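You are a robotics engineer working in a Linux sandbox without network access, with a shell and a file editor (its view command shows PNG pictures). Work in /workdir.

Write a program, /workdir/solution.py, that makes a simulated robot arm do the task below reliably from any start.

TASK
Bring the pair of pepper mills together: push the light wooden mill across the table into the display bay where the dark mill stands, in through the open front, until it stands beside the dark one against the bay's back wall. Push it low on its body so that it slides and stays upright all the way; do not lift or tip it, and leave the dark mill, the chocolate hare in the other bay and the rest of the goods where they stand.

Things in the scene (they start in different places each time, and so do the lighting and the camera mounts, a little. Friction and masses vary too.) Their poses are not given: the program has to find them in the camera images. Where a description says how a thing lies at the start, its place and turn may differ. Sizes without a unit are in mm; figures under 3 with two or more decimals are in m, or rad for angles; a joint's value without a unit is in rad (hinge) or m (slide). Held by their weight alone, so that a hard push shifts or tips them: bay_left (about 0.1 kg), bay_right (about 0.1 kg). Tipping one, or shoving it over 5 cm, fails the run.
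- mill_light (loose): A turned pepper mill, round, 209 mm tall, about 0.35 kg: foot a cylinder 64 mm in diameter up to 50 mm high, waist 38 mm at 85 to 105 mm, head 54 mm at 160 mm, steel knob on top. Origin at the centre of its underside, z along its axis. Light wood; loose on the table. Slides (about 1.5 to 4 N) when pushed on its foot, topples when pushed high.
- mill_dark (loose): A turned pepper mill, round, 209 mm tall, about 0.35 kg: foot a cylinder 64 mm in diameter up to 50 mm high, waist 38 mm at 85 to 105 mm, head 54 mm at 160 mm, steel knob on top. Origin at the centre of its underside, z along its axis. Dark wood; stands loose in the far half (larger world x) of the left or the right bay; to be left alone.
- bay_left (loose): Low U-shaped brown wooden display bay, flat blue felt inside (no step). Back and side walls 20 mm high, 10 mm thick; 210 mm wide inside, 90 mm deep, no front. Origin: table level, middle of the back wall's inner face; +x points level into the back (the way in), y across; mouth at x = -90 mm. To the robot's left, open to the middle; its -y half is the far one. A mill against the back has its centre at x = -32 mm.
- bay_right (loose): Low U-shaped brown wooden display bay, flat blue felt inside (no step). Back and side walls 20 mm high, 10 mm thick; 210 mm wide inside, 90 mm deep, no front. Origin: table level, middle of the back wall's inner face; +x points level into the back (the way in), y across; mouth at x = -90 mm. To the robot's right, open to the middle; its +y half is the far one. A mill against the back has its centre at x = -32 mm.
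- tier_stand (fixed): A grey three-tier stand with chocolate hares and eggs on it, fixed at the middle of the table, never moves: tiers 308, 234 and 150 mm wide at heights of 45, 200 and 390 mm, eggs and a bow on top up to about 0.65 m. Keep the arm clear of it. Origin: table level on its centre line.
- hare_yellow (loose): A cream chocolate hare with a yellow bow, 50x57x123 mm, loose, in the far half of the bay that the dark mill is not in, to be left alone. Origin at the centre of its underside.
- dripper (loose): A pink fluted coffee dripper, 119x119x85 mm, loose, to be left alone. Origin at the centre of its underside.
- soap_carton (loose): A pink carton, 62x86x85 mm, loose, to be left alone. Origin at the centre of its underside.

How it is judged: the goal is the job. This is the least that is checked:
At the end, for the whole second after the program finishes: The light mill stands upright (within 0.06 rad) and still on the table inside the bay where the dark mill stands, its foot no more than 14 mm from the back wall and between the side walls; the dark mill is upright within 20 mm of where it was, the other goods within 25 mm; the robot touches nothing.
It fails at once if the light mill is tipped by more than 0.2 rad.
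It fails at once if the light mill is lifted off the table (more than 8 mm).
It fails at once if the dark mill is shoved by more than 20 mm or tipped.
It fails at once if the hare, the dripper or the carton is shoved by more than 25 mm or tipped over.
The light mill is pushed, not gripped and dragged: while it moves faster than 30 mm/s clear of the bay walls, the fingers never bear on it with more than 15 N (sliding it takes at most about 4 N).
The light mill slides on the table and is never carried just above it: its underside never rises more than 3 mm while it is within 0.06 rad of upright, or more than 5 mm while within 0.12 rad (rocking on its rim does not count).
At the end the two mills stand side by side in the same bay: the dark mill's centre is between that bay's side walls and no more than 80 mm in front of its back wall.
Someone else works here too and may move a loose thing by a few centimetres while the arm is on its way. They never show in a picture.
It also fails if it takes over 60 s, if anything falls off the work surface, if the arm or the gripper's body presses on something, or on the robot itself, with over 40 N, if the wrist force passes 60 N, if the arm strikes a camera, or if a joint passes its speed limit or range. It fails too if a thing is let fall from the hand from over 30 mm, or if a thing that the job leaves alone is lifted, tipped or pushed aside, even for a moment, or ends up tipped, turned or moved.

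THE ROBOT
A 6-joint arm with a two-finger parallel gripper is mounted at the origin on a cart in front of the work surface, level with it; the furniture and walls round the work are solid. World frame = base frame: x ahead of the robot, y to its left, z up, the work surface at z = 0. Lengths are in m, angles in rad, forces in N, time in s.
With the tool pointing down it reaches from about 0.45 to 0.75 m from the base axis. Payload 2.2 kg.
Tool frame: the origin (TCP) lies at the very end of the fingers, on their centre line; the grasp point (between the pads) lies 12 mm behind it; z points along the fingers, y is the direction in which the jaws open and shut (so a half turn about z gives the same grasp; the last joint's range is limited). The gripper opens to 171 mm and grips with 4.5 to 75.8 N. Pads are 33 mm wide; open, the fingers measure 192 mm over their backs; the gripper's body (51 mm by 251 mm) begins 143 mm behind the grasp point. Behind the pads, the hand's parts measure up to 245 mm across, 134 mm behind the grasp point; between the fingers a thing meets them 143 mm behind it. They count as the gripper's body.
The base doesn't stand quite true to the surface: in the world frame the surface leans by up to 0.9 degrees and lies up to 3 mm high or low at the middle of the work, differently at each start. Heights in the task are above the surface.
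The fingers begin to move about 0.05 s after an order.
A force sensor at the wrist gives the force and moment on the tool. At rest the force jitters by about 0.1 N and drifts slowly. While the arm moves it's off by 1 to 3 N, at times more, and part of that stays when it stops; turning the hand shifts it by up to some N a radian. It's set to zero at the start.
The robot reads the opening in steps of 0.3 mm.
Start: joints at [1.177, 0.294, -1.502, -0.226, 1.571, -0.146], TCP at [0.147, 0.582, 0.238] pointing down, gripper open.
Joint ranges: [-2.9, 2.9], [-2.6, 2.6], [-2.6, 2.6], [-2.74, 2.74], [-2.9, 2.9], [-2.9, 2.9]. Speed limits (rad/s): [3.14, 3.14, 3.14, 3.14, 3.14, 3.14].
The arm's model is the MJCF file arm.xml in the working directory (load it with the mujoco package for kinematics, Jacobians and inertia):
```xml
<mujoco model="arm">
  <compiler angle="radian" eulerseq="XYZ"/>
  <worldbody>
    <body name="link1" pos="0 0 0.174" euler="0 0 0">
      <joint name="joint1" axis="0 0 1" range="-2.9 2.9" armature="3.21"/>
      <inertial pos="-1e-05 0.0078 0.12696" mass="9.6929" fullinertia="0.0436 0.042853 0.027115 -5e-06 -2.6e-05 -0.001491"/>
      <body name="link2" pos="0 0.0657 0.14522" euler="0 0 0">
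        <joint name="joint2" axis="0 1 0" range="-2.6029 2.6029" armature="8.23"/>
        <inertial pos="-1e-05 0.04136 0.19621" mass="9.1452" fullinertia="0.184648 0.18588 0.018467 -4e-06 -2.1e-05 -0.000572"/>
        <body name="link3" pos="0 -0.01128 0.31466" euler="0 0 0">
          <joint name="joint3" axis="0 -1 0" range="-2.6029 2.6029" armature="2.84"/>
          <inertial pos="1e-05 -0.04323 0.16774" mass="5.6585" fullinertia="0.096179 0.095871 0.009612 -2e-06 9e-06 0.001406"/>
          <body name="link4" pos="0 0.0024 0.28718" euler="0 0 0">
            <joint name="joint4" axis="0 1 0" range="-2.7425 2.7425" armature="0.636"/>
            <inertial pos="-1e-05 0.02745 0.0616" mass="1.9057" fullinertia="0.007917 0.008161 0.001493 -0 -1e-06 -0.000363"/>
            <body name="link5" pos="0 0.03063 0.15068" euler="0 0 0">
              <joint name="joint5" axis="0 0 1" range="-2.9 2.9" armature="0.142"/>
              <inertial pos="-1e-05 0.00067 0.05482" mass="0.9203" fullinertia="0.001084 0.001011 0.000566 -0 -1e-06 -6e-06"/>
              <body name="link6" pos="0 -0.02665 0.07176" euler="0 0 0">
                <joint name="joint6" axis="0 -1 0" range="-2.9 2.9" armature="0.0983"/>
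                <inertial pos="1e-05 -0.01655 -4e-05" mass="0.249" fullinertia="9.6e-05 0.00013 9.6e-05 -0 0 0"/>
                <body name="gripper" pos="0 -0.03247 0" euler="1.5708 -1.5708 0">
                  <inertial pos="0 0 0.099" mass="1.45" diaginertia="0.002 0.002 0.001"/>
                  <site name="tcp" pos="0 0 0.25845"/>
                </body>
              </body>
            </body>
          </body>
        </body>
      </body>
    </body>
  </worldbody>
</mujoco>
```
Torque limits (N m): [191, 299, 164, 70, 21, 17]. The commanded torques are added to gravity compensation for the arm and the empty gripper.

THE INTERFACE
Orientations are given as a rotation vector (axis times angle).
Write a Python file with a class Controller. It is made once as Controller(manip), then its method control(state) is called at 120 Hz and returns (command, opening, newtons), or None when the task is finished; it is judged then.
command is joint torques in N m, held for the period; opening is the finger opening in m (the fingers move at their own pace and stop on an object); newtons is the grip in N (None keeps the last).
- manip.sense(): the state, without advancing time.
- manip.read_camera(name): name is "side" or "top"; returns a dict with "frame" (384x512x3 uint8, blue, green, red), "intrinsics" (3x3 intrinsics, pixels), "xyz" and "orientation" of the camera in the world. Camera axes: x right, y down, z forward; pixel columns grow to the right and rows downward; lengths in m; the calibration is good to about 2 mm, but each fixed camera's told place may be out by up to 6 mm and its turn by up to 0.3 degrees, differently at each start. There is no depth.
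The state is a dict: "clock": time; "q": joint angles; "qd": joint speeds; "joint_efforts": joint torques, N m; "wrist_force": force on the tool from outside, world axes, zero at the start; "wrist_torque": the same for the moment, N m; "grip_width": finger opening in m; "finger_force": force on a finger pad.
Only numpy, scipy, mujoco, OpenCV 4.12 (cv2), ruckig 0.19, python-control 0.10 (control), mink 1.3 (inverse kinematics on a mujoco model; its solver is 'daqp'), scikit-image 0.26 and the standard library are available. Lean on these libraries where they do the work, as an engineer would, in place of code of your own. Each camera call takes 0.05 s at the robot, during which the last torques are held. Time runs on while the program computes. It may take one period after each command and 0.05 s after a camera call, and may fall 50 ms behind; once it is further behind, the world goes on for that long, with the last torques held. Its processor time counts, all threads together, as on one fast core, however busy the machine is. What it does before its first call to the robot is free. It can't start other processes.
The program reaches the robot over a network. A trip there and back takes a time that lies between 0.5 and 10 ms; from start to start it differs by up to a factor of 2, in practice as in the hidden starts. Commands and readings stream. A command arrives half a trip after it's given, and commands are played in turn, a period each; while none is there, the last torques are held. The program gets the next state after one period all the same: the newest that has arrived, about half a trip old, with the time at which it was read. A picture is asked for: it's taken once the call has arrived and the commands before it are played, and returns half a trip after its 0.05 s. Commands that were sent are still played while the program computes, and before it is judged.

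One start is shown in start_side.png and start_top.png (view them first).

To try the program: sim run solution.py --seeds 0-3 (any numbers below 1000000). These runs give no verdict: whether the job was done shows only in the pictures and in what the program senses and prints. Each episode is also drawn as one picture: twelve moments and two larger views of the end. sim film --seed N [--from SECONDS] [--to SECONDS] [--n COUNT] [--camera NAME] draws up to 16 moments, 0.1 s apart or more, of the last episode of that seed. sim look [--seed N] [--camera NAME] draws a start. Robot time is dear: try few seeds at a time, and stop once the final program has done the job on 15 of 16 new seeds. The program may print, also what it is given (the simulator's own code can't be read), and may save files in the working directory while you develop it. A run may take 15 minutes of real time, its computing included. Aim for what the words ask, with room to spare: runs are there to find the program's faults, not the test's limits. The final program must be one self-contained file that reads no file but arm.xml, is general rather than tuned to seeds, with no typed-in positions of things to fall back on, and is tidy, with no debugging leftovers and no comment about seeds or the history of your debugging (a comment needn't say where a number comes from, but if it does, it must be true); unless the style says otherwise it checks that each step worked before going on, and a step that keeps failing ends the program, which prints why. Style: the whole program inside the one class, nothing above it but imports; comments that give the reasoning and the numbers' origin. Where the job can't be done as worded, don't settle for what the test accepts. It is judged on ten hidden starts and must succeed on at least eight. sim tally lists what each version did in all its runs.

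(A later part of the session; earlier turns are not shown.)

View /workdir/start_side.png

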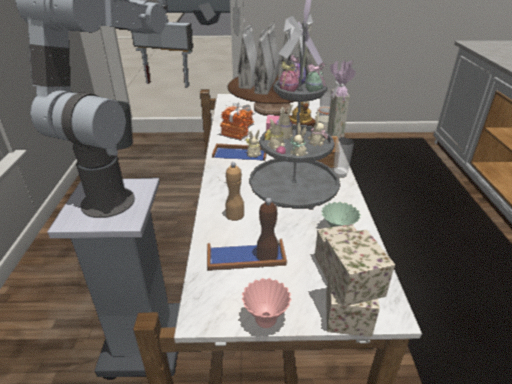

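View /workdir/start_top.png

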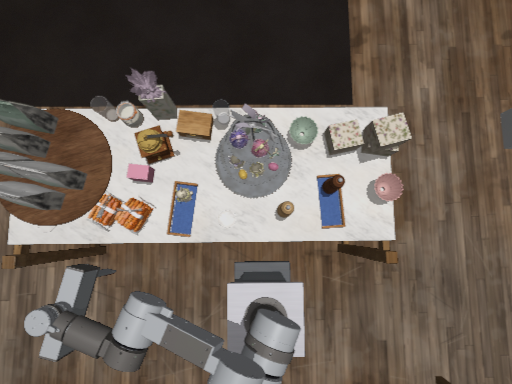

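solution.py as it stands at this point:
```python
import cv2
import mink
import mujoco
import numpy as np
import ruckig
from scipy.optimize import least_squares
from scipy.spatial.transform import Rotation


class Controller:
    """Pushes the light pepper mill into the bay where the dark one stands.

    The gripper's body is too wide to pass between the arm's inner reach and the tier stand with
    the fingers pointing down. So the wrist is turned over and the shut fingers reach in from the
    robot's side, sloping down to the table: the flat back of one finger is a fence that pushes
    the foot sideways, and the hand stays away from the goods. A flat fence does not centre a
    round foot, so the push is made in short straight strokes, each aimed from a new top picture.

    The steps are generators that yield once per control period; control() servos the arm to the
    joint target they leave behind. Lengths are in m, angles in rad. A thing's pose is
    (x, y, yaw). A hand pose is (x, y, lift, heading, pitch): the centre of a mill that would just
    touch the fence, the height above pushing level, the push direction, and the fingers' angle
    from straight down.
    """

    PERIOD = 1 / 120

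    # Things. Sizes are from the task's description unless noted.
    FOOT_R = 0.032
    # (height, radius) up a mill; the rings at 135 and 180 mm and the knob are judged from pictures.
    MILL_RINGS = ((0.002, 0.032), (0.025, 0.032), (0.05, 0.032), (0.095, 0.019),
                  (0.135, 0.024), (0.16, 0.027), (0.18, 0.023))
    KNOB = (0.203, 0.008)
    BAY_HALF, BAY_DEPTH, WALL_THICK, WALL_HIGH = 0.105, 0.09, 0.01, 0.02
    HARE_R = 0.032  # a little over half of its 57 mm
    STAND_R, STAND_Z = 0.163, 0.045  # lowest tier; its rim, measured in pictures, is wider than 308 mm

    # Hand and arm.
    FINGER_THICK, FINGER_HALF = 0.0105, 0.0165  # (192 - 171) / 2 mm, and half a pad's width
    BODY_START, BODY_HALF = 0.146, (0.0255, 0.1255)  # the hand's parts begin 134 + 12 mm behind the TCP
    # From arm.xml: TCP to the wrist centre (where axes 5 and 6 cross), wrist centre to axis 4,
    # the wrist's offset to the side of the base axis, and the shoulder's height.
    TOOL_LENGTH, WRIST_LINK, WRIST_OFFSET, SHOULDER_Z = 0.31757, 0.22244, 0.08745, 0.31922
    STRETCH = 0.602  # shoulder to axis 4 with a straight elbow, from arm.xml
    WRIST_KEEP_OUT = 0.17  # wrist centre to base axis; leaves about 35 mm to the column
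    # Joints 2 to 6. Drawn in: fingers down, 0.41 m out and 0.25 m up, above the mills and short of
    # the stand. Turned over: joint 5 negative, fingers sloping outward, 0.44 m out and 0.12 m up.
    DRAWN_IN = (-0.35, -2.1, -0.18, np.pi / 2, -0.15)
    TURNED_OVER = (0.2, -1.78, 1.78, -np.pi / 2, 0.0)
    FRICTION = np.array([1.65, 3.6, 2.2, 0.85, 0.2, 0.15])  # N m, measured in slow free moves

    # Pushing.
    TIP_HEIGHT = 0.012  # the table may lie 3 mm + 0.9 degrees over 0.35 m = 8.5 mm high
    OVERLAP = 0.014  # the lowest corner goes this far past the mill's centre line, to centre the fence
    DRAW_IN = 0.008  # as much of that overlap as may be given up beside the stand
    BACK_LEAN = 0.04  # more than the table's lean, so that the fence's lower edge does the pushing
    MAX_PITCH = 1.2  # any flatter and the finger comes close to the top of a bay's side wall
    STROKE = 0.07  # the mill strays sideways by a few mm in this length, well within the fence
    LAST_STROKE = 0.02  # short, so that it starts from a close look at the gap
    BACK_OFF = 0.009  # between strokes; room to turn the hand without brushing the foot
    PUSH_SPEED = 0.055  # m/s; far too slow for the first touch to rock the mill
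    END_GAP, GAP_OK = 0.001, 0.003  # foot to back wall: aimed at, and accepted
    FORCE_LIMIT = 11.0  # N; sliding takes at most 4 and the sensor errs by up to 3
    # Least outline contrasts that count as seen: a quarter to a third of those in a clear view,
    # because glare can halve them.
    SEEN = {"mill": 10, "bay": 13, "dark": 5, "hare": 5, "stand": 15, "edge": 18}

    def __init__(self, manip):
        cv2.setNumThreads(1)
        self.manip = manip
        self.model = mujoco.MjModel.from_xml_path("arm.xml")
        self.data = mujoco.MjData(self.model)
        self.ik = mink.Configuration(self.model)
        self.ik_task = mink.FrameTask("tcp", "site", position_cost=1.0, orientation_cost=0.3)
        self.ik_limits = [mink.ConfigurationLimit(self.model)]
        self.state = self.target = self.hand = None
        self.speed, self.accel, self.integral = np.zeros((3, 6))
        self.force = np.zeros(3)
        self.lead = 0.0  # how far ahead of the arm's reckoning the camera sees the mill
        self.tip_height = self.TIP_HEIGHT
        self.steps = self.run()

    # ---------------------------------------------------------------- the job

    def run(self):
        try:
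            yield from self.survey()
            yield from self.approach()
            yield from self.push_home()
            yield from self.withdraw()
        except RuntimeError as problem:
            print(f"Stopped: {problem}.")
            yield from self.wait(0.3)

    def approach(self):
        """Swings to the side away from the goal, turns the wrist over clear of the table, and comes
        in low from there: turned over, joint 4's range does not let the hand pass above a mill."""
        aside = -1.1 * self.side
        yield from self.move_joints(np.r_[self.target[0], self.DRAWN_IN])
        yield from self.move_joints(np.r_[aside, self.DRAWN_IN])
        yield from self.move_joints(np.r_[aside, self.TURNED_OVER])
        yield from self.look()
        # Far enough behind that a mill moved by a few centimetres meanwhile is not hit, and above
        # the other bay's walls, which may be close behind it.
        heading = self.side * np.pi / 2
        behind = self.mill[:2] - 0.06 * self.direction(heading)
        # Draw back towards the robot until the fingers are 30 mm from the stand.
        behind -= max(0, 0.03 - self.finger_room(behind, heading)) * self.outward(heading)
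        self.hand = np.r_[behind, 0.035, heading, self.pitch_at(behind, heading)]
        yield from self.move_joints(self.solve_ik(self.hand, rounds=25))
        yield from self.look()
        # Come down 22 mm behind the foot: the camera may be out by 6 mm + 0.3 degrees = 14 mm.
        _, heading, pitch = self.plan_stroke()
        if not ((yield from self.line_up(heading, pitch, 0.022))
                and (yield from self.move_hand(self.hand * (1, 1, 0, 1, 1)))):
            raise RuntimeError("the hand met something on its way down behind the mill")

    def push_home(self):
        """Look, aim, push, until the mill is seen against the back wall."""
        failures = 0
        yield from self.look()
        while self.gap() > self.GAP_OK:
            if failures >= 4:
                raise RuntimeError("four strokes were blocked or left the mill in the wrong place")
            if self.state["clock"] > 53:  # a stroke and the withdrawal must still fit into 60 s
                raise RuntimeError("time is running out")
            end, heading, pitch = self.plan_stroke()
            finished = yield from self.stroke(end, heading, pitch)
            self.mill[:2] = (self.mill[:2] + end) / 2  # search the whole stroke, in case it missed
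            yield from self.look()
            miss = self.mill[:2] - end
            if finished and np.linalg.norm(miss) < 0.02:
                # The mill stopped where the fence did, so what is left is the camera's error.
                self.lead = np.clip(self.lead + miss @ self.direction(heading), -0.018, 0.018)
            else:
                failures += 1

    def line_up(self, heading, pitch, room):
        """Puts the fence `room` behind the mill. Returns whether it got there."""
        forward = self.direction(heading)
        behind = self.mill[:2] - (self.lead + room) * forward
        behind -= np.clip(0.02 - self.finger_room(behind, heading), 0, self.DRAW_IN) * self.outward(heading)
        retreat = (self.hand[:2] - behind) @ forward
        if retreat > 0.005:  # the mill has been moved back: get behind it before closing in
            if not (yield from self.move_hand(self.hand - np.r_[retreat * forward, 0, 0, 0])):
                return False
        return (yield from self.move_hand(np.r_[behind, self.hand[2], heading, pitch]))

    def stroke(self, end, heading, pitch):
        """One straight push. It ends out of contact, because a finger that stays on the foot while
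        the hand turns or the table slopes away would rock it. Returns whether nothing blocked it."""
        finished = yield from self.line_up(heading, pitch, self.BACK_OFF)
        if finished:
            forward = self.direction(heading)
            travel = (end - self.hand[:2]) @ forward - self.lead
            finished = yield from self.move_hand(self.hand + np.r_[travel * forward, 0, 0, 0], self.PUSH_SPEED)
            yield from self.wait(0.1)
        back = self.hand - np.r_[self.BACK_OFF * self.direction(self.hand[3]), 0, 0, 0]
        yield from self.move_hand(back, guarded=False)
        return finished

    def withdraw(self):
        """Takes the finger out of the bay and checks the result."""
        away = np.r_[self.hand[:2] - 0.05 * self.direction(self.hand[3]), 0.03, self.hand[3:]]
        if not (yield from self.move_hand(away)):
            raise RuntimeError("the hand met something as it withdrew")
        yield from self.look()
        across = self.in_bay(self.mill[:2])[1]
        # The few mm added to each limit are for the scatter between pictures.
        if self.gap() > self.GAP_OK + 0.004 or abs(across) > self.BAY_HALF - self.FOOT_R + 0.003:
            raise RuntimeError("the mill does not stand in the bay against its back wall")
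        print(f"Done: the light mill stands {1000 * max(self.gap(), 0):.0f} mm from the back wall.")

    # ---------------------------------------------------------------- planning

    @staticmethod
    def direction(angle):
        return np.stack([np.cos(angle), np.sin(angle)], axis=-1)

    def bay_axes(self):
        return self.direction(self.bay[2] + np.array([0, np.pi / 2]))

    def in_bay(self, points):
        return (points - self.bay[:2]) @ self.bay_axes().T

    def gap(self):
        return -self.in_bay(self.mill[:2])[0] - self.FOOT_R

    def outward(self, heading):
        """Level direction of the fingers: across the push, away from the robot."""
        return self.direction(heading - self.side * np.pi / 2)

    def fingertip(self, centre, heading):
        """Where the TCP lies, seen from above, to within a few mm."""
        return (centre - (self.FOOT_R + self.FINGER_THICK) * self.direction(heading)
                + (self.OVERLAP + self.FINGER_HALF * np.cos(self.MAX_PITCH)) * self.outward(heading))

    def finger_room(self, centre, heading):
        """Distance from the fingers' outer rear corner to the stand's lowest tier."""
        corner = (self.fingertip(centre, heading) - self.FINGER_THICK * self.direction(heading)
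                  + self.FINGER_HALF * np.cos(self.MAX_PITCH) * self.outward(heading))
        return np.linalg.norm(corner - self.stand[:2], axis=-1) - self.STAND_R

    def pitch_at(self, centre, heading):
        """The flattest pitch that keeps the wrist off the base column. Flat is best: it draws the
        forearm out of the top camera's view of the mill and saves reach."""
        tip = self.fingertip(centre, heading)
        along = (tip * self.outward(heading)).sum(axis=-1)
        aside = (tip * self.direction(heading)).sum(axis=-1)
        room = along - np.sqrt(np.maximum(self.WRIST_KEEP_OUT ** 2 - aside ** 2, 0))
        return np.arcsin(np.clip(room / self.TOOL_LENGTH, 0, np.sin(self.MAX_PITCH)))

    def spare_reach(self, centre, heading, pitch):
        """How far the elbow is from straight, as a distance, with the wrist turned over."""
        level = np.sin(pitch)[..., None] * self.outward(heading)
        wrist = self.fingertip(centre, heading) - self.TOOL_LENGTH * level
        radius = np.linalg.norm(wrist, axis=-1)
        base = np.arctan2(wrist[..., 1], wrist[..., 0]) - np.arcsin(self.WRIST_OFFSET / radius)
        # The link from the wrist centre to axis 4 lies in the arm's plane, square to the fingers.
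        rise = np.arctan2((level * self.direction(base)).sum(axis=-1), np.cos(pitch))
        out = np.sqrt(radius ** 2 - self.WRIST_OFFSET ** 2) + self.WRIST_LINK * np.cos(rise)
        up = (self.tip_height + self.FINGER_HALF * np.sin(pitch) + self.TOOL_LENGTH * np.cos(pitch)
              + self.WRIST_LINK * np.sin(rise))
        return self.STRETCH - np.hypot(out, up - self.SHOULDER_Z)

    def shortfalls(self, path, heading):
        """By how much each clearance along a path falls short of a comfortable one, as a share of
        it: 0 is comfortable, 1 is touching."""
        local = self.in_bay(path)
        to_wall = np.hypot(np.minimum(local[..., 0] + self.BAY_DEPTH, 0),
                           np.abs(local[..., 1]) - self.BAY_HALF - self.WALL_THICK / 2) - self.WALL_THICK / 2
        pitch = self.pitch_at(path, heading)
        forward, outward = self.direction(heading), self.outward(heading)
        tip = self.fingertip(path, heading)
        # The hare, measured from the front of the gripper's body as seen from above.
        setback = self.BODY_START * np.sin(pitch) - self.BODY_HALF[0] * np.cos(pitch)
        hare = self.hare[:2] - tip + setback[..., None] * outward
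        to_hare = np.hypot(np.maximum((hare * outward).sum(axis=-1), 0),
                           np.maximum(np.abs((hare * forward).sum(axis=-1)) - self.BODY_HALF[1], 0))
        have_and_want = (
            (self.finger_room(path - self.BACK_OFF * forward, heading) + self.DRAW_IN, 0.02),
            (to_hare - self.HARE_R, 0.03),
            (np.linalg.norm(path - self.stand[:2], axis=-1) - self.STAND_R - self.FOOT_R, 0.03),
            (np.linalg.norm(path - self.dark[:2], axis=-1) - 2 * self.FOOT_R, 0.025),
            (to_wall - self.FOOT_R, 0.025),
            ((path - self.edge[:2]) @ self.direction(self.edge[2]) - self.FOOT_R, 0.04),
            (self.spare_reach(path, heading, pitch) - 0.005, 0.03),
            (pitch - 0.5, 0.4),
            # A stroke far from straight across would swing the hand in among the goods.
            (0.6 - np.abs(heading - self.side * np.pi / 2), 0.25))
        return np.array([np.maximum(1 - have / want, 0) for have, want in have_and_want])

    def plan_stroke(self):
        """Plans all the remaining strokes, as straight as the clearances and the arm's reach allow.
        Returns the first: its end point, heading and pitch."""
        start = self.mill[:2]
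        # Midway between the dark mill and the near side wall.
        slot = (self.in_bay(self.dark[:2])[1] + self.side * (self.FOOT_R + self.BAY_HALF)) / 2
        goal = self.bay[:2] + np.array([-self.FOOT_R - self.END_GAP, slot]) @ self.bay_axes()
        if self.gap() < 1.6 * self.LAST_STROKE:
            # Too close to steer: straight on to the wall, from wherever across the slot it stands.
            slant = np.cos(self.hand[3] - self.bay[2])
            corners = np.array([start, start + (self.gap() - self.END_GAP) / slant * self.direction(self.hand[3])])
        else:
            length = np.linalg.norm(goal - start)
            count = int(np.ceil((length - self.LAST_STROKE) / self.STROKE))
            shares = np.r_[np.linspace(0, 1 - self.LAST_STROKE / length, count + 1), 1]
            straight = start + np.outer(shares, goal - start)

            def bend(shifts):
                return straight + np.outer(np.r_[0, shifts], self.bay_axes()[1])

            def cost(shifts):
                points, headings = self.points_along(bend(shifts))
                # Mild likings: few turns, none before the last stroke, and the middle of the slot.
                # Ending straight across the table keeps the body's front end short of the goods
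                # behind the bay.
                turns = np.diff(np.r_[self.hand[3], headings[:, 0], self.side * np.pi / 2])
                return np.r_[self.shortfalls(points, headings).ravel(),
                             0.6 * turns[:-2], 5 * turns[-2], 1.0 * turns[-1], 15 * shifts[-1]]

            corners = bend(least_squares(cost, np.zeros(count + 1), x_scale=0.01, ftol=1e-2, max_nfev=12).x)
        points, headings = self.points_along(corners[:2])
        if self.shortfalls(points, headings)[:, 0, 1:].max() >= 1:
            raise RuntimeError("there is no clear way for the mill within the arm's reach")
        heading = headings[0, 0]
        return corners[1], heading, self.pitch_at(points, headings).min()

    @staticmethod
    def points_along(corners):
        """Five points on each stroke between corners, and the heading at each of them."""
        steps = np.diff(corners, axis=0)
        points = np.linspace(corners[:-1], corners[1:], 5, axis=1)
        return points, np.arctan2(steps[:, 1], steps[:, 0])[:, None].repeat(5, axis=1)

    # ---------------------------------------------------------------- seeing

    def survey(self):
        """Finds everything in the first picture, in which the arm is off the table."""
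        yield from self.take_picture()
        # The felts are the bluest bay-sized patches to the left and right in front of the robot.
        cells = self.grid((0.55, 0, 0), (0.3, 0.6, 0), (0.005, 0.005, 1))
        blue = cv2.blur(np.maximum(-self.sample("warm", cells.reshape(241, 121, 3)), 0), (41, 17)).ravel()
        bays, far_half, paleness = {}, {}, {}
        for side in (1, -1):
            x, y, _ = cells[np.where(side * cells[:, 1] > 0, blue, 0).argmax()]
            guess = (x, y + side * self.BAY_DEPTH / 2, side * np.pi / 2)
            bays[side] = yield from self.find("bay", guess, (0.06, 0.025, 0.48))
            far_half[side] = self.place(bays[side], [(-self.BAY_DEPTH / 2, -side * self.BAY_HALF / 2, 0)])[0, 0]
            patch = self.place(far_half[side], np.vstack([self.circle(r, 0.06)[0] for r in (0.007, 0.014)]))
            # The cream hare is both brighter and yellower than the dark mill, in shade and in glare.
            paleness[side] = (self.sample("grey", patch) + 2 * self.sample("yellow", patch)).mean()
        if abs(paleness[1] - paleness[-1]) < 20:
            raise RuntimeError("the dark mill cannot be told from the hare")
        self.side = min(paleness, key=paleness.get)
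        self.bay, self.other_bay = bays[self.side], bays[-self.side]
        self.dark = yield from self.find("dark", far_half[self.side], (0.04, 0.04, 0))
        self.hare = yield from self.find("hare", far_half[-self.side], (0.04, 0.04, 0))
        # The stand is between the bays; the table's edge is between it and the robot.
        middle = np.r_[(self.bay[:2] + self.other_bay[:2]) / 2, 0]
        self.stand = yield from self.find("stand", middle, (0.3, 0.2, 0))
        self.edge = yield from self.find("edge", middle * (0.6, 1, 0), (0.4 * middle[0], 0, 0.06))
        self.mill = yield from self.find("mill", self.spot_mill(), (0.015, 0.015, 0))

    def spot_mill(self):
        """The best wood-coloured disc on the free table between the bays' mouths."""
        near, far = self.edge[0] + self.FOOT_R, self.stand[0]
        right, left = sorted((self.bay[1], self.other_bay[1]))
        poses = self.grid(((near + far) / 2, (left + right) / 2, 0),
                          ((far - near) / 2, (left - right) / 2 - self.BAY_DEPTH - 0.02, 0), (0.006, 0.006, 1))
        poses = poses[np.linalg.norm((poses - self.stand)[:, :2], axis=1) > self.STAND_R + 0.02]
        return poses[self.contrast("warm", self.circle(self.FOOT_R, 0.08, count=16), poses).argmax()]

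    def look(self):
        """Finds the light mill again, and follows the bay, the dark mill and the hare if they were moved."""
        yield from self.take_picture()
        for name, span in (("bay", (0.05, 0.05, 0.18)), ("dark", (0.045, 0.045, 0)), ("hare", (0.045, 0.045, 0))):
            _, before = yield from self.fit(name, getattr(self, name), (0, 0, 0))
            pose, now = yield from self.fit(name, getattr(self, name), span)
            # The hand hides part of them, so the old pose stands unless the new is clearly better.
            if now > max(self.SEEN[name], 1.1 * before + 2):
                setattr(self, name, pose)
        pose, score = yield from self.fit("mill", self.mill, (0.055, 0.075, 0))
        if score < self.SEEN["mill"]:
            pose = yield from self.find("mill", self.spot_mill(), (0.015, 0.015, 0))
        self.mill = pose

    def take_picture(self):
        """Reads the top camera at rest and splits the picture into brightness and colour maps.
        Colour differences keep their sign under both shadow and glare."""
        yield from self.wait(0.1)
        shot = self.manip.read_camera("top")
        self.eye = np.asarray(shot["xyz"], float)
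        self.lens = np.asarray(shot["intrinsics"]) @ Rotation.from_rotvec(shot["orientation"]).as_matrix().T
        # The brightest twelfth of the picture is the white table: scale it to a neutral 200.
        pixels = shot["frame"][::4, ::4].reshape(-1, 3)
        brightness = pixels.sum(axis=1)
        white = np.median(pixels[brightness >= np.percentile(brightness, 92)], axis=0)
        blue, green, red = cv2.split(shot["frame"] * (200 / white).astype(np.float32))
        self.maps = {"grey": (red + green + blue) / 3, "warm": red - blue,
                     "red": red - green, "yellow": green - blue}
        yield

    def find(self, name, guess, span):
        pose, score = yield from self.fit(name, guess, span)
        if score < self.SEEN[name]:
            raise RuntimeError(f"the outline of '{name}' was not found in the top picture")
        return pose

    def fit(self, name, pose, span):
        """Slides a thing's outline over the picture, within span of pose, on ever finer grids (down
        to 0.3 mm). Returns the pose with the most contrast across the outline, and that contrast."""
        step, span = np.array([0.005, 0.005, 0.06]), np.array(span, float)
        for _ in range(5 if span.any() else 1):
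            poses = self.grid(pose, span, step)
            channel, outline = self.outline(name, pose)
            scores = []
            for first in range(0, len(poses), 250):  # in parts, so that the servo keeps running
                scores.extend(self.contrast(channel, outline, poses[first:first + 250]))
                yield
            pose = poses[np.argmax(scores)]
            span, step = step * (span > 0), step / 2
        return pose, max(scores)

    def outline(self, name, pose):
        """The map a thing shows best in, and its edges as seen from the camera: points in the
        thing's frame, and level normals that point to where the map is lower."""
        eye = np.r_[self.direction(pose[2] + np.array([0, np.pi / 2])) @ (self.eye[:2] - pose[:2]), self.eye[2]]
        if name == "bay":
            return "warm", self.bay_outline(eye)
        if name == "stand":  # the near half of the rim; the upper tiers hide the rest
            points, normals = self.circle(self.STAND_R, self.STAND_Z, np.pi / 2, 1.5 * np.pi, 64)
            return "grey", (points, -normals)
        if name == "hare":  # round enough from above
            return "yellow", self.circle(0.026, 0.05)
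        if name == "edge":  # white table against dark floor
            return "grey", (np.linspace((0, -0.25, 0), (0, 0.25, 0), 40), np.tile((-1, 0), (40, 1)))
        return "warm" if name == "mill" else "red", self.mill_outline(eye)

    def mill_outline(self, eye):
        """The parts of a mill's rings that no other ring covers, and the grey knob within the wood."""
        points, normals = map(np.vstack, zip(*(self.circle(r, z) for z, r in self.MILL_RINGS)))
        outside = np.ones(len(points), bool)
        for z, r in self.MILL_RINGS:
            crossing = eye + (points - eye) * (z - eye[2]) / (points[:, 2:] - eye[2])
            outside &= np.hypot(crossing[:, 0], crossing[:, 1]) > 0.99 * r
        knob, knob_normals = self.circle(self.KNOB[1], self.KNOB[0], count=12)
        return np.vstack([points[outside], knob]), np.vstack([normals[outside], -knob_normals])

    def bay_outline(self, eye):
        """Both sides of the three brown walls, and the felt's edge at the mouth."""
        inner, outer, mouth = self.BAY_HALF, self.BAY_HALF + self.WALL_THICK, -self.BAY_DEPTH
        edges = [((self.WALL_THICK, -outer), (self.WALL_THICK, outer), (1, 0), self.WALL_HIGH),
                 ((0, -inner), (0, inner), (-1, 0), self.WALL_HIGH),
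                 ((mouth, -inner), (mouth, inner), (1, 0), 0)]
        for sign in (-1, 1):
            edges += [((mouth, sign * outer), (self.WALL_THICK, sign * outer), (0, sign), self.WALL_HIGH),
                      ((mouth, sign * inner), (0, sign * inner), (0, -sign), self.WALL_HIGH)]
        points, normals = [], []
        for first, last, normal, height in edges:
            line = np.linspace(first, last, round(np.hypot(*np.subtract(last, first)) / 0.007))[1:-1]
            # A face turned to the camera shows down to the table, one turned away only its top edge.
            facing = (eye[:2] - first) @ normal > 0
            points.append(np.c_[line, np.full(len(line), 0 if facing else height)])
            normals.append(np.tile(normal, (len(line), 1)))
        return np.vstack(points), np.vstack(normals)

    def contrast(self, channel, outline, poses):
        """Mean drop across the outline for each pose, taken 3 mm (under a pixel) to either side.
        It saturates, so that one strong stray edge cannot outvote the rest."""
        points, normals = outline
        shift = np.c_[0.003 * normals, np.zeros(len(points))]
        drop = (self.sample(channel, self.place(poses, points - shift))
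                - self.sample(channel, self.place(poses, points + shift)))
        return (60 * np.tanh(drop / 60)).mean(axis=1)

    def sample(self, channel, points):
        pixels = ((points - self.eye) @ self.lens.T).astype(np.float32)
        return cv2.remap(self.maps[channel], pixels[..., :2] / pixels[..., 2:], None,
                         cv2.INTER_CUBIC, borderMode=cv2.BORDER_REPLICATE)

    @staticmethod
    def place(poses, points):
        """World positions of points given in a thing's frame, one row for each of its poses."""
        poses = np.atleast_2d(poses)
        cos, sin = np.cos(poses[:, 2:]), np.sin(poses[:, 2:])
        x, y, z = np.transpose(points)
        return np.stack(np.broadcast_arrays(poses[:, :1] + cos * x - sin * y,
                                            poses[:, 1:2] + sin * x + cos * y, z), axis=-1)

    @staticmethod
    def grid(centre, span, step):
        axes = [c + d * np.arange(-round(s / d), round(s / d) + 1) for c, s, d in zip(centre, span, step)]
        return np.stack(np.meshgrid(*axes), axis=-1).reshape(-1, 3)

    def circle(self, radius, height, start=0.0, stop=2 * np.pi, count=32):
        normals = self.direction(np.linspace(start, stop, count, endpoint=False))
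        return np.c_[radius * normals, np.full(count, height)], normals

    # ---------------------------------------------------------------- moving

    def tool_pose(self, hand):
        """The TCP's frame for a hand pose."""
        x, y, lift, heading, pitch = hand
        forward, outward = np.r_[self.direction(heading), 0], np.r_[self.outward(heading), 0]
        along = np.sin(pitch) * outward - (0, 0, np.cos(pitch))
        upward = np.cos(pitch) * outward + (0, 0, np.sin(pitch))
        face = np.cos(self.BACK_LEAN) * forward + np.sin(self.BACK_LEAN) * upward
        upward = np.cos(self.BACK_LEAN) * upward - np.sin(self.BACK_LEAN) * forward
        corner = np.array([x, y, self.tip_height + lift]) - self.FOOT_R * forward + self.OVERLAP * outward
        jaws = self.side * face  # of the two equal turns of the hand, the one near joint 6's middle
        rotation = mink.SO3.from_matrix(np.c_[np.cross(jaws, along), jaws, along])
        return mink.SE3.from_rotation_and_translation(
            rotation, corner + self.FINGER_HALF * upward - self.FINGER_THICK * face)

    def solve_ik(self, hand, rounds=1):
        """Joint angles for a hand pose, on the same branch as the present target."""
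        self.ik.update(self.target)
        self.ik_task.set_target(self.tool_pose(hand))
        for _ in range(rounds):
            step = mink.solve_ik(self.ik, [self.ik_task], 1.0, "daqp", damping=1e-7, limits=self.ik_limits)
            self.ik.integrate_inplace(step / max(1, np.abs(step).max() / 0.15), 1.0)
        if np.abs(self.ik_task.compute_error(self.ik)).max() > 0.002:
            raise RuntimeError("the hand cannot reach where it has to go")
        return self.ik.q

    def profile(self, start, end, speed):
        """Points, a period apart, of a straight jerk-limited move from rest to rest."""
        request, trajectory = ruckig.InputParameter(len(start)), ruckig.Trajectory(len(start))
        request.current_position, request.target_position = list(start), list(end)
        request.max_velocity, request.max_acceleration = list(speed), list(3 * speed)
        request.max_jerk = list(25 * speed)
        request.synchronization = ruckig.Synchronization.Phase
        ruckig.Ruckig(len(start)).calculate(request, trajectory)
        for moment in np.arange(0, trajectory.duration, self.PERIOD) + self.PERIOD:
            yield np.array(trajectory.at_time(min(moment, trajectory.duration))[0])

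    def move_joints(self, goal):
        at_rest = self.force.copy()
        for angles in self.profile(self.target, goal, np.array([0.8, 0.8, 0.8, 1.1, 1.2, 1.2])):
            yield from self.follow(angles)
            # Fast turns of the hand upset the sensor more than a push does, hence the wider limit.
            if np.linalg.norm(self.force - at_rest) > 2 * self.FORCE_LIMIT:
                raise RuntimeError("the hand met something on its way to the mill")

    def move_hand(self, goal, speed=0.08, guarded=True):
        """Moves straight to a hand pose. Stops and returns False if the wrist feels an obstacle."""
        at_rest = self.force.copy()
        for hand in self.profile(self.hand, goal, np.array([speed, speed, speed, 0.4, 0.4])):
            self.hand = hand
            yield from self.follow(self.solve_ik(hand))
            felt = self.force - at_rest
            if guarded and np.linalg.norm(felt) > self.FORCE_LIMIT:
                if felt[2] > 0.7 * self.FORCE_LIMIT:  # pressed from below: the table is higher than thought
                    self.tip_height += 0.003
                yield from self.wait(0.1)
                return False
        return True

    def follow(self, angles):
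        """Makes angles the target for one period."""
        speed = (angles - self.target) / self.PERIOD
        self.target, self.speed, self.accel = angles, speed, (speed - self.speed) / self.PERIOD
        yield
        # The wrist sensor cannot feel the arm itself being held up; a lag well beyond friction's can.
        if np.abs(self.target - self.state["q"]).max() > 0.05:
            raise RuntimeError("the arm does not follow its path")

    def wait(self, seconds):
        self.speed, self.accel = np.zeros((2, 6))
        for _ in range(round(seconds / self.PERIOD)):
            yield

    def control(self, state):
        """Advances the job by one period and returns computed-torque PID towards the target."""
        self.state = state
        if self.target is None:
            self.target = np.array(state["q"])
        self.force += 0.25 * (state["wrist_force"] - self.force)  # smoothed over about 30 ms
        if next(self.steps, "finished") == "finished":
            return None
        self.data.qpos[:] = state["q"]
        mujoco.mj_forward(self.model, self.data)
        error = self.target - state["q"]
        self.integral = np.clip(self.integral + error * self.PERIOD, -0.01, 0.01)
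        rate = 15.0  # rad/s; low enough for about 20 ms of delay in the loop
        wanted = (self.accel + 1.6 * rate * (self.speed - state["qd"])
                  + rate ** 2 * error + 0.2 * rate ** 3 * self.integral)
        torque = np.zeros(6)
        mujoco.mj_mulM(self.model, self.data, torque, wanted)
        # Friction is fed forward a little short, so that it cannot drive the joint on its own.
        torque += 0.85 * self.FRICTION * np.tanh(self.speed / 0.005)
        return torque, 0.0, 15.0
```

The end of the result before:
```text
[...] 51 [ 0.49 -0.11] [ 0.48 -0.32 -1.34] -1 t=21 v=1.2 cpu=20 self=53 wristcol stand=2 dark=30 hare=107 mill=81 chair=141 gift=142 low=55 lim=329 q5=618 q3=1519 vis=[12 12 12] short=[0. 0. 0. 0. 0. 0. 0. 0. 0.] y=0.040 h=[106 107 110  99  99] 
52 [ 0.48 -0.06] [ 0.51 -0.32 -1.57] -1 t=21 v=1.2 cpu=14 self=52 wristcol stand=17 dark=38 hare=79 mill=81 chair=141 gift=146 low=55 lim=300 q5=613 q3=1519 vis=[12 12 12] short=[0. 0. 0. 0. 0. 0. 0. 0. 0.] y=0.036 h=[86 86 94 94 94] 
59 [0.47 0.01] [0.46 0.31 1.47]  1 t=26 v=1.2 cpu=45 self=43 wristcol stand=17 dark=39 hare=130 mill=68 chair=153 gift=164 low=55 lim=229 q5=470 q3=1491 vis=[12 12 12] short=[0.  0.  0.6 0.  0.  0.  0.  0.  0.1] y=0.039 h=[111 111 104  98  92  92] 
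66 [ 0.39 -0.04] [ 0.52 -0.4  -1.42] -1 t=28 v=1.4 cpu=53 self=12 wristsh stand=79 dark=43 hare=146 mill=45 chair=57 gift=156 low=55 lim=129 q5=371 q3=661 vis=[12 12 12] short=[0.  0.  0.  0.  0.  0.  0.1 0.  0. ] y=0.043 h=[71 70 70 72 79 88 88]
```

```bash
cd /workdir; python - <<'E'
s=open('solution.py').read()
def rep(a,b):
    global s
    assert s.count(a)==1,a
    s=s.replace(a,b)
def sub(a,b,new):
    global s
    i=s.index(a);j=s.index(b,i);s=s[:i]+new+s[j:]
sub('        # Far enough behind that a mill','    def push_home','''        # First far enough behind that a mill moved by a few centimetres meanwhile is not hit.
        self.hand = self.hover(0.06)
        yield from self.move_joints(self.solve_ik(self.hand, rounds=25))
        yield from self.look()
        # Then close, but by more than the camera may be out: 6 mm + 0.3 degrees over 1.45 m = 14 mm.
        above = self.hover(0.022)
        if not ((yield from self.get_behind(above)) and (yield from self.move_hand(above * (1, 1, 0, 1, 1)))):
            raise RuntimeError("the hand met something on its way down behind the mill")

    def hover(self, room):
        """A hand pose `room` behind the mill: above the other bay's walls, which may be close
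        behind it, and drawn back towards the robot until the fingers are 30 mm from the stand."""
        heading = self.side * np.pi / 2
        behind = self.mill[:2] - room * self.direction(heading)
        while self.finger_room(behind, heading) < 0.03:
            behind -= 0.002 * self.outward(heading)
        return np.r_[behind, 0.035, heading, self.pitch_at(behind, heading)]

''')
sub('    def line_up','        if finished:\n            forward','''    def get_behind(self, pose):
        """Moves to a pose behind the mill, backwards first if someone has moved the mill back.
        Returns whether it got there."""
        forward = self.direction(pose[3])
        retreat = (self.hand[:2] - pose[:2]) @ forward
        if retreat > 0.005 and not (yield from self.move_hand(self.hand - np.r_[retreat * forward, 0, 0, 0])):
            return False
        return (yield from self.move_hand(pose))

    def stroke(self, end, heading, pitch):
        """One straight push. It ends out of contact, because a finger that stays on the foot while
        the hand turns or the table slopes away would rock it. Returns whether nothing blocked it."""
        forward = self.direction(heading)
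        behind = self.mill[:2] - (self.lead + self.BACK_OFF) * forward
        behind -= np.clip(0.025 - self.finger_room(behind, heading), 0, self.DRAW_IN) * self.outward(heading)
        finished = yield from self.get_behind(np.r_[behind, 0, heading, pitch])
''')
rep('''            forward = self.direction(heading)
            travel = (end - self.hand[:2])''','''            travel = (end - behind)''')
rep("+ self.DRAW_IN, 0.02)","+ self.DRAW_IN, 0.025)")
rep("WRIST_KEEP_OUT = 0.17  # wrist centre to base axis; leaves about 35 mm to the column","WRIST_KEEP_OUT = 0.18  # wrist centre to base axis; by the pictures, clear of column and shoulder")
open('solution.py','w').write(s)
E
cat > dev/sum.py <<'E'
import sys,re
rows=sys.stdin.read().splitlines()
for k in 't self stand dark hare mill chair gift lim q3 q5'.split():
    v=sorted((int(re.search(r' '+k+r'=(-?\d+)',r)[1]),i) for i,r in enumerate(rows) if ' '+k+'=' in r);print(k,v[-4:] if k=='t' else v[:5])
for r in rows:
    if re.search(r'stand=1?[0-4] |stand=\d |hare=1?\d |self=1?\d |[a-z]{3} [a-z]{2,} [a-z]{3,} ',r) or 'vis=[12 12' not in r:print(r)
E
export OMP_NUM_THREADS=1; python dev/kin.py > /tmp/a & python dev/kin.py 70 >/tmp/b; wait; cat /tmp/a /tmp/b | python dev/sum.py
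```

```text
t [(34, 27), (34, 41), (34, 44), (35, 73)]
self [(35, 59), (38, 34), (38, 47), (38, 83), (40, 29)]
stand [(0, 61), (13, 68), (14, 21), (16, 62), (19, 41)]
dark [(26, 62), (27, 61), (29, 68), (30, 26), (31, 21)]
hare [(24, 12), (34, 41), (50, 77), (52, 66), (53, 19)]
mill [(27, 34), (28, 59), (30, 43), (31, 52), (33, 47)]
chair [(45, 48), (46, 27), (52, 17), (55, 28), (56, 16)]
gift [(22, 15), (31, 77), (37, 37), (39, 63), (44, 78)]
lim [(129, 49), (129, 83), (130, 18), (139, 9), (140, 42)]
q3 [(650, 18), (657, 83), (670, 9), (671, 44), (675, 39)]
q5 [(371, 18), (371, 49), (371, 83), (380, 9), (382, 42)]
4 [ 0.49 -0.06] [ 0.48 -0.38 -1.5 ] -1 t=27 v=1.2 cpu=46 self=54 wristcol stand=14 dark=31 hare=148 mill=81 chair=111 gift=147 low=55 lim=323 q5=564 q3=1504 vis=[12 12 12] short=[0.3 0.  0.3 0.  0.  0.  0.  0.  0. ] y=0.035 h=[ 78 104 110 110 100 100] 
5 [ 0.39 -0.03] [0.51 0.32 1.35]  1 t=30 v=1.2 cpu=35 self=43 wristsh stand=44 dark=38 hare=155 mill=36 chair=153 gift=113 low=55 lim=208 q5=450 q3=1519 vis=[4 8 8] short=[0.  0.  0.  0.  0.  0.  0.  0.2 0. ] y=0.040 h=[70 72 75 80 87 87] 
6 [0.4  0.03] [ 0.47 -0.3  -1.48] -1 t=27 v=1.2 cpu=56 self=44 wristsh stand=73 dark=40 hare=95 mill=40 chair=143 gift=156 low=55 lim=197 q5=438 q3=1427 vis=[12 10 10] short=[0.  0.  0.  0.  0.  0.  0.  0.2 0. ] y=0.038 h=[89 74 81 86 90 90] 
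42 [ 0.39 -0.07] [ 0.45 -0.34 -1.44] -1 t=24 v=1.2 cpu=22 self=35 wristsh stand=80 dark=38 hare=175 mill=28 chair=114 gift=156 low=55 lim=163 q5=405 q3=1184 vis=[12  8  8] short=[0. 0. 0. 0. 0. 0. 0. 0. 0.] y=0.038 h=[78 84 89 90 90] 
44 [ 0.49 -0.1 ] [ 0.45 -0.35 -1.48] -1 t=23 v=1.2 cpu=28 self=55 wristcol stand=0 dark=27 hare=124 mill=81 chair=143 gift=145 low=55 lim=355 q5=784 q3=1519 vis=[12 12 12] short=[0.5 0.  0.  0.2 0.  0.  0.  0.  0.1] y=0.039 h=[110 111 111 110 110] 
51 [ 0.49 -0.11] [ 0.48 -0.32 -1.34] -1 t=21 v=1.2 cpu=22 self=55 wristcol stand=13 dark=29 hare=109 mill=81 chair=142 gift=144 low=55 lim=369 q5=668 q3=1519 vis=[12 12 12] short=[0.  0.  0.  0.1 0.  0.  0.  0.  0. ] y=0.041 h=[105 110 101 101] 
66 [ 0.39 -0.04] [ 0.52 -0.4  -1.42] -1 t=28 v=1.4 cpu=79 self=38 wristsh stand=75 dark=44 hare=145 mill=39 chair=56 gift=156 low=55 lim=129 q5=371 q3=657 vis=[12  9  9] short=[0.  0.  0.  0.  0.  0.  0.1 0.  0. ] y=0.044 h=[71 70 72 79 88 88]
```

```bash
cd /workdir; sed -i 's/WRIST_KEEP_OUT = 0.18 /WRIST_KEEP_OUT = 0.175 /; s/DRAW_IN = 0.008/DRAW_IN = 0.01/' solution.py; sim run solution.py --seeds 100-103; sed -n 1,300p solution.py
```

```text
seed 100: ran (33.03 s)
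  peaks (forces smoothed over 0.04 s; joint_speed as a share of its limit): {'wrist_N': 1.75, 'joint_speed': 0.39}
  printed:
    Done: the light mill stands 1 mm from the back wall.
seed 101: ran (40.38 s)
  peaks (forces smoothed over 0.04 s; joint_speed as a share of its limit): {'wrist_N': 1.94, 'joint_speed': 0.39}
  printed:
    Done: the light mill stands 2 mm from the back wall.
seed 102: ran (38.07 s)
  peaks (forces smoothed over 0.04 s; joint_speed as a share of its limit): {'wrist_N': 1.99, 'joint_speed': 0.39}; upsets: ['mill_light was moved 26 mm at 4.3 s']
  printed:
    Done: the light mill stands 3 mm from the back wall.
seed 103: ran (35.33 s)
  peaks (forces smoothed over 0.04 s; joint_speed as a share of its limit): {'wrist_N': 2.11, 'joint_speed': 0.39}; upsets: ['mill_light was moved 18 mm at 4.0 s']
  printed:
    Done: the light mill stands 2 mm from the back wall.
seed 100 drawn, picture: /workdir/pics/film_25_100.png
seed 101 drawn, picture: /workdir/pics/film_25_101.png
seed 102 drawn, picture: /workdir/pics/film_25_102.png
seed 103 drawn, picture: /workdir/pics/film_25_103.png
4 run
import cv2
import mink
import mujoco
import numpy as np
import ruckig
from scipy.optimize import least_squares
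from scipy.spatial.transform import Rotation


class Controller:
    """Pushes the light pepper mill into the bay where the dark one stands.

    The gripper's body is too wide to pass between the arm's inner reach and the tier stand with
    the fingers pointing down. So the wrist is turned over and the shut fingers reach in from the
    robot's side, sloping down to the table: the flat back of one finger is a fence that pushes
    the foot sideways, and the hand stays away from the goods. A flat fence does not centre a
    round foot, so the push is made in short straight strokes, each aimed from a new top picture.

    The steps are generators that yield once per control period; control() servos the arm to the
    joint target they leave behind. Lengths are in m, angles in rad. A thing's pose is
    (x, y, yaw). A hand pose is (x, y, lift, heading, pitch): the centre of a mill that would just
    touch the fence, the height above pushing level, the push direction, and the fingers' angle
    from straight down.
    """

    PERIOD = 1 / 120

    # Things. Sizes are from the task's description unless noted.
    FOOT_R = 0.032
    # (height, radius) up a mill; the rings at 135 and 180 mm and the knob are judged from pictures.
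    MILL_RINGS = ((0.002, 0.032), (0.025, 0.032), (0.05, 0.032), (0.095, 0.019),
                  (0.135, 0.024), (0.16, 0.027), (0.18, 0.023))
    KNOB = (0.203, 0.008)
    BAY_HALF, BAY_DEPTH, WALL_THICK, WALL_HIGH = 0.105, 0.09, 0.01, 0.02
    HARE_R = 0.032  # a little over half of its 57 mm
    STAND_R, STAND_Z = 0.163, 0.045  # lowest tier; its rim, measured in pictures, is wider than 308 mm

    # Hand and arm.
    FINGER_THICK, FINGER_HALF = 0.0105, 0.0165  # (192 - 171) / 2 mm, and half a pad's width
    BODY_START, BODY_HALF = 0.146, (0.0255, 0.1255)  # the hand's parts begin 134 + 12 mm behind the TCP
    # From arm.xml: TCP to the wrist centre (where axes 5 and 6 cross), wrist centre to axis 4,
    # the wrist's offset to the side of the base axis, and the shoulder's height.
    TOOL_LENGTH, WRIST_LINK, WRIST_OFFSET, SHOULDER_Z = 0.31757, 0.22244, 0.08745, 0.31922
    STRETCH = 0.602  # shoulder to axis 4 with a straight elbow, from arm.xml
    WRIST_KEEP_OUT = 0.175  # wrist centre to base axis; by the pictures, clear of column and shoulder
    # Joints 2 to 6. Drawn in: fingers down, 0.41 m out and 0.25 m up, above the mills and short of
    # the stand. Turned over: joint 5 negative, fingers sloping outward, 0.44 m out and 0.12 m up.
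    DRAWN_IN = (-0.35, -2.1, -0.18, np.pi / 2, -0.15)
    TURNED_OVER = (0.2, -1.78, 1.78, -np.pi / 2, 0.0)
    FRICTION = np.array([1.65, 3.6, 2.2, 0.85, 0.2, 0.15])  # N m, measured in slow free moves

    # Pushing.
    TIP_HEIGHT = 0.012  # the table may lie 3 mm + 0.9 degrees over 0.35 m = 8.5 mm high
    OVERLAP = 0.014  # the lowest corner goes this far past the mill's centre line, to centre the fence
    DRAW_IN = 0.01  # as much of that overlap as may be given up beside the stand
    BACK_LEAN = 0.04  # more than the table's lean, so that the fence's lower edge does the pushing
    MAX_PITCH = 1.2  # any flatter and the finger comes close to the top of a bay's side wall
    STROKE = 0.07  # the mill strays sideways by a few mm in this length, well within the fence
    LAST_STROKE = 0.02  # short, so that it starts from a close look at the gap
    BACK_OFF = 0.009  # between strokes; room to turn the hand without brushing the foot
    PUSH_SPEED = 0.055  # m/s; far too slow for the first touch to rock the mill
    END_GAP, GAP_OK = 0.001, 0.003  # foot to back wall: aimed at, and accepted
    FORCE_LIMIT = 11.0  # N; sliding takes at most 4 and the sensor errs by up to 3
    # Least outline contrasts that count as seen: a quarter to a third of those in a clear view,
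    # because glare can halve them.
    SEEN = {"mill": 10, "bay": 13, "dark": 5, "hare": 5, "stand": 15, "edge": 18}

    def __init__(self, manip):
        cv2.setNumThreads(1)
        self.manip = manip
        self.model = mujoco.MjModel.from_xml_path("arm.xml")
        self.data = mujoco.MjData(self.model)
        self.ik = mink.Configuration(self.model)
        self.ik_task = mink.FrameTask("tcp", "site", position_cost=1.0, orientation_cost=0.3)
        self.ik_limits = [mink.ConfigurationLimit(self.model)]
        self.state = self.target = self.hand = None
        self.speed, self.accel, self.integral = np.zeros((3, 6))
        self.force = np.zeros(3)
        self.lead = 0.0  # how far ahead of the arm's reckoning the camera sees the mill
        self.tip_height = self.TIP_HEIGHT
        self.steps = self.run()

    # ---------------------------------------------------------------- the job

    def run(self):
        try:
            yield from self.survey()
            yield from self.approach()
            yield from self.push_home()
            yield from self.withdraw()
        except RuntimeError as problem:
            print(f"Stopped: {problem}.")
            yield from self.wait(0.3)

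    def approach(self):
        """Swings to the side away from the goal, turns the wrist over clear of the table, and comes
        in low from there: turned over, joint 4's range does not let the hand pass above a mill."""
        aside = -1.1 * self.side
        yield from self.move_joints(np.r_[self.target[0], self.DRAWN_IN])
        yield from self.move_joints(np.r_[aside, self.DRAWN_IN])
        yield from self.move_joints(np.r_[aside, self.TURNED_OVER])
        yield from self.look()
        # First far enough behind that a mill moved by a few centimetres meanwhile is not hit.
        self.hand = self.hover(0.06)
        yield from self.move_joints(self.solve_ik(self.hand, rounds=25))
        yield from self.look()
        # Then close, but by more than the camera may be out: 6 mm + 0.3 degrees over 1.45 m = 14 mm.
        above = self.hover(0.022)
        if not ((yield from self.get_behind(above)) and (yield from self.move_hand(above * (1, 1, 0, 1, 1)))):
            raise RuntimeError("the hand met something on its way down behind the mill")

    def hover(self, room):
        """A hand pose `room` behind the mill: above the other bay's walls, which may be close
        behind it, and drawn back towards the robot until the fingers are 30 mm from the stand."""
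        heading = self.side * np.pi / 2
        behind = self.mill[:2] - room * self.direction(heading)
        while self.finger_room(behind, heading) < 0.03:
            behind -= 0.002 * self.outward(heading)
        return np.r_[behind, 0.035, heading, self.pitch_at(behind, heading)]

    def push_home(self):
        """Look, aim, push, until the mill is seen against the back wall."""
        failures = 0
        yield from self.look()
        while self.gap() > self.GAP_OK:
            if failures >= 4:
                raise RuntimeError("four strokes were blocked or left the mill in the wrong place")
            if self.state["clock"] > 53:  # a stroke and the withdrawal must still fit into 60 s
                raise RuntimeError("time is running out")
            end, heading, pitch = self.plan_stroke()
            finished = yield from self.stroke(end, heading, pitch)
            self.mill[:2] = (self.mill[:2] + end) / 2  # search the whole stroke, in case it missed
            yield from self.look()
            miss = self.mill[:2] - end
            if finished and np.linalg.norm(miss) < 0.02:
                # The mill stopped where the fence did, so what is left is the camera's error.
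                self.lead = np.clip(self.lead + miss @ self.direction(heading), -0.018, 0.018)
            else:
                failures += 1

    def get_behind(self, pose):
        """Moves to a pose behind the mill, backwards first if someone has moved the mill back.
        Returns whether it got there."""
        forward = self.direction(pose[3])
        retreat = (self.hand[:2] - pose[:2]) @ forward
        if retreat > 0.005 and not (yield from self.move_hand(self.hand - np.r_[retreat * forward, 0, 0, 0])):
            return False
        return (yield from self.move_hand(pose))

    def stroke(self, end, heading, pitch):
        """One straight push. It ends out of contact, because a finger that stays on the foot while
        the hand turns or the table slopes away would rock it. Returns whether nothing blocked it."""
        forward = self.direction(heading)
        behind = self.mill[:2] - (self.lead + self.BACK_OFF) * forward
        behind -= np.clip(0.025 - self.finger_room(behind, heading), 0, self.DRAW_IN) * self.outward(heading)
        finished = yield from self.get_behind(np.r_[behind, 0, heading, pitch])
        if finished:
            travel = (end - behind) @ forward - self.lead
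            finished = yield from self.move_hand(self.hand + np.r_[travel * forward, 0, 0, 0], self.PUSH_SPEED)
            yield from self.wait(0.1)
        back = self.hand - np.r_[self.BACK_OFF * self.direction(self.hand[3]), 0, 0, 0]
        yield from self.move_hand(back, guarded=False)
        return finished

    def withdraw(self):
        """Takes the finger out of the bay and checks the result."""
        away = np.r_[self.hand[:2] - 0.05 * self.direction(self.hand[3]), 0.03, self.hand[3:]]
        if not (yield from self.move_hand(away)):
            raise RuntimeError("the hand met something as it withdrew")
        yield from self.look()
        across = self.in_bay(self.mill[:2])[1]
        # The few mm added to each limit are for the scatter between pictures.
        if self.gap() > self.GAP_OK + 0.004 or abs(across) > self.BAY_HALF - self.FOOT_R + 0.003:
            raise RuntimeError("the mill does not stand in the bay against its back wall")
        print(f"Done: the light mill stands {1000 * max(self.gap(), 0):.0f} mm from the back wall.")

    # ---------------------------------------------------------------- planning

    @staticmethod
    def direction(angle):
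        return np.stack([np.cos(angle), np.sin(angle)], axis=-1)

    def bay_axes(self):
        return self.direction(self.bay[2] + np.array([0, np.pi / 2]))

    def in_bay(self, points):
        return (points - self.bay[:2]) @ self.bay_axes().T

    def gap(self):
        return -self.in_bay(self.mill[:2])[0] - self.FOOT_R

    def outward(self, heading):
        """Level direction of the fingers: across the push, away from the robot."""
        return self.direction(heading - self.side * np.pi / 2)

    def fingertip(self, centre, heading):
        """Where the TCP lies, seen from above, to within a few mm."""
        return (centre - (self.FOOT_R + self.FINGER_THICK) * self.direction(heading)
                + (self.OVERLAP + self.FINGER_HALF * np.cos(self.MAX_PITCH)) * self.outward(heading))

    def finger_room(self, centre, heading):
        """Distance from the fingers' outer rear corner to the stand's lowest tier."""
        corner = (self.fingertip(centre, heading) - self.FINGER_THICK * self.direction(heading)
                  + self.FINGER_HALF * np.cos(self.MAX_PITCH) * self.outward(heading))
        return np.linalg.norm(corner - self.stand[:2], axis=-1) - self.STAND_R

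    def pitch_at(self, centre, heading):
        """The flattest pitch that keeps the wrist off the base column. Flat is best: it draws the
        forearm out of the top camera's view of the mill and saves reach."""
        tip = self.fingertip(centre, heading)
        along = (tip * self.outward(heading)).sum(axis=-1)
        aside = (tip * self.direction(heading)).sum(axis=-1)
        room = along - np.sqrt(np.maximum(self.WRIST_KEEP_OUT ** 2 - aside ** 2, 0))
        return np.arcsin(np.clip(room / self.TOOL_LENGTH, 0, np.sin(self.MAX_PITCH)))

    def spare_reach(self, centre, heading, pitch):
        """How far the elbow is from straight, as a distance, with the wrist turned over."""
        level = np.sin(pitch)[..., None] * self.outward(heading)
        wrist = self.fingertip(centre, heading) - self.TOOL_LENGTH * level
        radius = np.linalg.norm(wrist, axis=-1)
        base = np.arctan2(wrist[..., 1], wrist[..., 0]) - np.arcsin(self.WRIST_OFFSET / radius)
        # The link from the wrist centre to axis 4 lies in the arm's plane, square to the fingers.
        rise = np.arctan2((level * self.direction(base)).sum(axis=-1), np.cos(pitch))
        out = np.sqrt(radius ** 2 - self.WRIST_OFFSET ** 2) + self.WRIST_LINK * np.cos(rise)
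        up = (self.tip_height + self.FINGER_HALF * np.sin(pitch) + self.TOOL_LENGTH * np.cos(pitch)
              + self.WRIST_LINK * np.sin(rise))
        return self.STRETCH - np.hypot(out, up - self.SHOULDER_Z)

    def shortfalls(self, path, heading):
        """By how much each clearance along a path falls short of a comfortable one, as a share of
        it: 0 is comfortable, 1 is touching."""
        local = self.in_bay(path)
        to_wall = np.hypot(np.minimum(local[..., 0] + self.BAY_DEPTH, 0),
                           np.abs(local[..., 1]) - self.BAY_HALF - self.WALL_THICK / 2) - self.WALL_THICK / 2
        pitch = self.pitch_at(path, heading)
        forward, outward = self.direction(heading), self.outward(heading)
        tip = self.fingertip(path, heading)
        # The hare, measured from the front of the gripper's body as seen from above.
        setback = self.BODY_START * np.sin(pitch) - self.BODY_HALF[0] * np.cos(pitch)
        hare = self.hare[:2] - tip + setback[..., None] * outward
        to_hare = np.hypot(np.maximum((hare * outward).sum(axis=-1), 0),
                           np.maximum(np.abs((hare * forward).sum(axis=-1)) - self.BODY_HALF[1], 0))
        have_and_want = (
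            (self.finger_room(path - self.BACK_OFF * forward, heading) + self.DRAW_IN, 0.025),
            (to_hare - self.HARE_R, 0.03),
            (np.linalg.norm(path - self.stand[:2], axis=-1) - self.STAND_R - self.FOOT_R, 0.03),
            (np.linalg.norm(path - self.dark[:2], axis=-1) - 2 * self.FOOT_R, 0.025),
            (to_wall - self.FOOT_R, 0.025),
            ((path - self.edge[:2]) @ self.direction(self.edge[2]) - self.FOOT_R, 0.04),
            (self.spare_reach(path, heading, pitch) - 0.005, 0.03),
            (pitch - 0.5, 0.4),
            # A stroke far from straight across would swing the hand in among the goods.
            (0.6 - np.abs(heading - self.side * np.pi / 2), 0.25))
        return np.array([np.maximum(1 - have / want, 0) for have, want in have_and_want])

    def plan_stroke(self):
        """Plans all the remaining strokes, as straight as the clearances and the arm's reach allow.
        Returns the first: its end point, heading and pitch."""
        start = self.mill[:2]
        # Midway between the dark mill and the near side wall.
        slot = (self.in_bay(self.dark[:2])[1] + self.side * (self.FOOT_R + self.BAY_HALF)) / 2
        goal = self.bay[:2] + np.array([-self.FOOT_R - self.END_GAP, slot]) @ self.bay_axes()
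        if self.gap() < 1.6 * self.LAST_STROKE:
            # Too close to steer: straight on to the wall, from wherever across the slot it stands.
            slant = np.cos(self.hand[3] - self.bay[2])
            corners = np.array([start, start + (self.gap() - self.END_GAP) / slant * self.direction(self.hand[3])])
        else:
            length = np.linalg.norm(goal - start)
            count = int(np.ceil((length - self.LAST_STROKE) / self.STROKE))
            shares = np.r_[np.linspace(0, 1 - self.LAST_STROKE / length, count + 1), 1]
            straight = start + np.outer(shares, goal - start)

            def bend(shifts):
                return straight + np.outer(np.r_[0, shifts], self.bay_axes()[1])

            def cost(shifts):
                points, headings = self.points_along(bend(shifts))
                # Mild likings: few turns, none before the last stroke, and the middle of the slot.
                # Ending straight across the table keeps the body's front end short of the goods
                # behind the bay.
                turns = np.diff(np.r_[self.hand[3], headings[:, 0], self.side * np.pi / 2])
                return np.r_[self.shortfalls(points, headings).ravel(),
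                             0.6 * turns[:-2], 5 * turns[-2], 1.0 * turns[-1], 15 * shifts[-1]]

            corners = bend(least_squares(cost, np.zeros(count + 1), x_scale=0.01, ftol=1e-2, max_nfev=12).x)
        points, headings = self.points_along(corners[:2])
        if self.shortfalls(points, headings)[:, 0, 1:].max() >= 1:
            raise RuntimeError("there is no clear way for the mill within the arm's reach")
        heading = headings[0, 0]
        return corners[1], heading, self.pitch_at(points, headings).min()

    @staticmethod
    def points_along(corners):
        """Five points on each stroke between corners, and the heading at each of them."""
        steps = np.diff(corners, axis=0)
        points = np.linspace(corners[:-1], corners[1:], 5, axis=1)
        return points, np.arctan2(steps[:, 1], steps[:, 0])[:, None].repeat(5, axis=1)

    # ---------------------------------------------------------------- seeing
```

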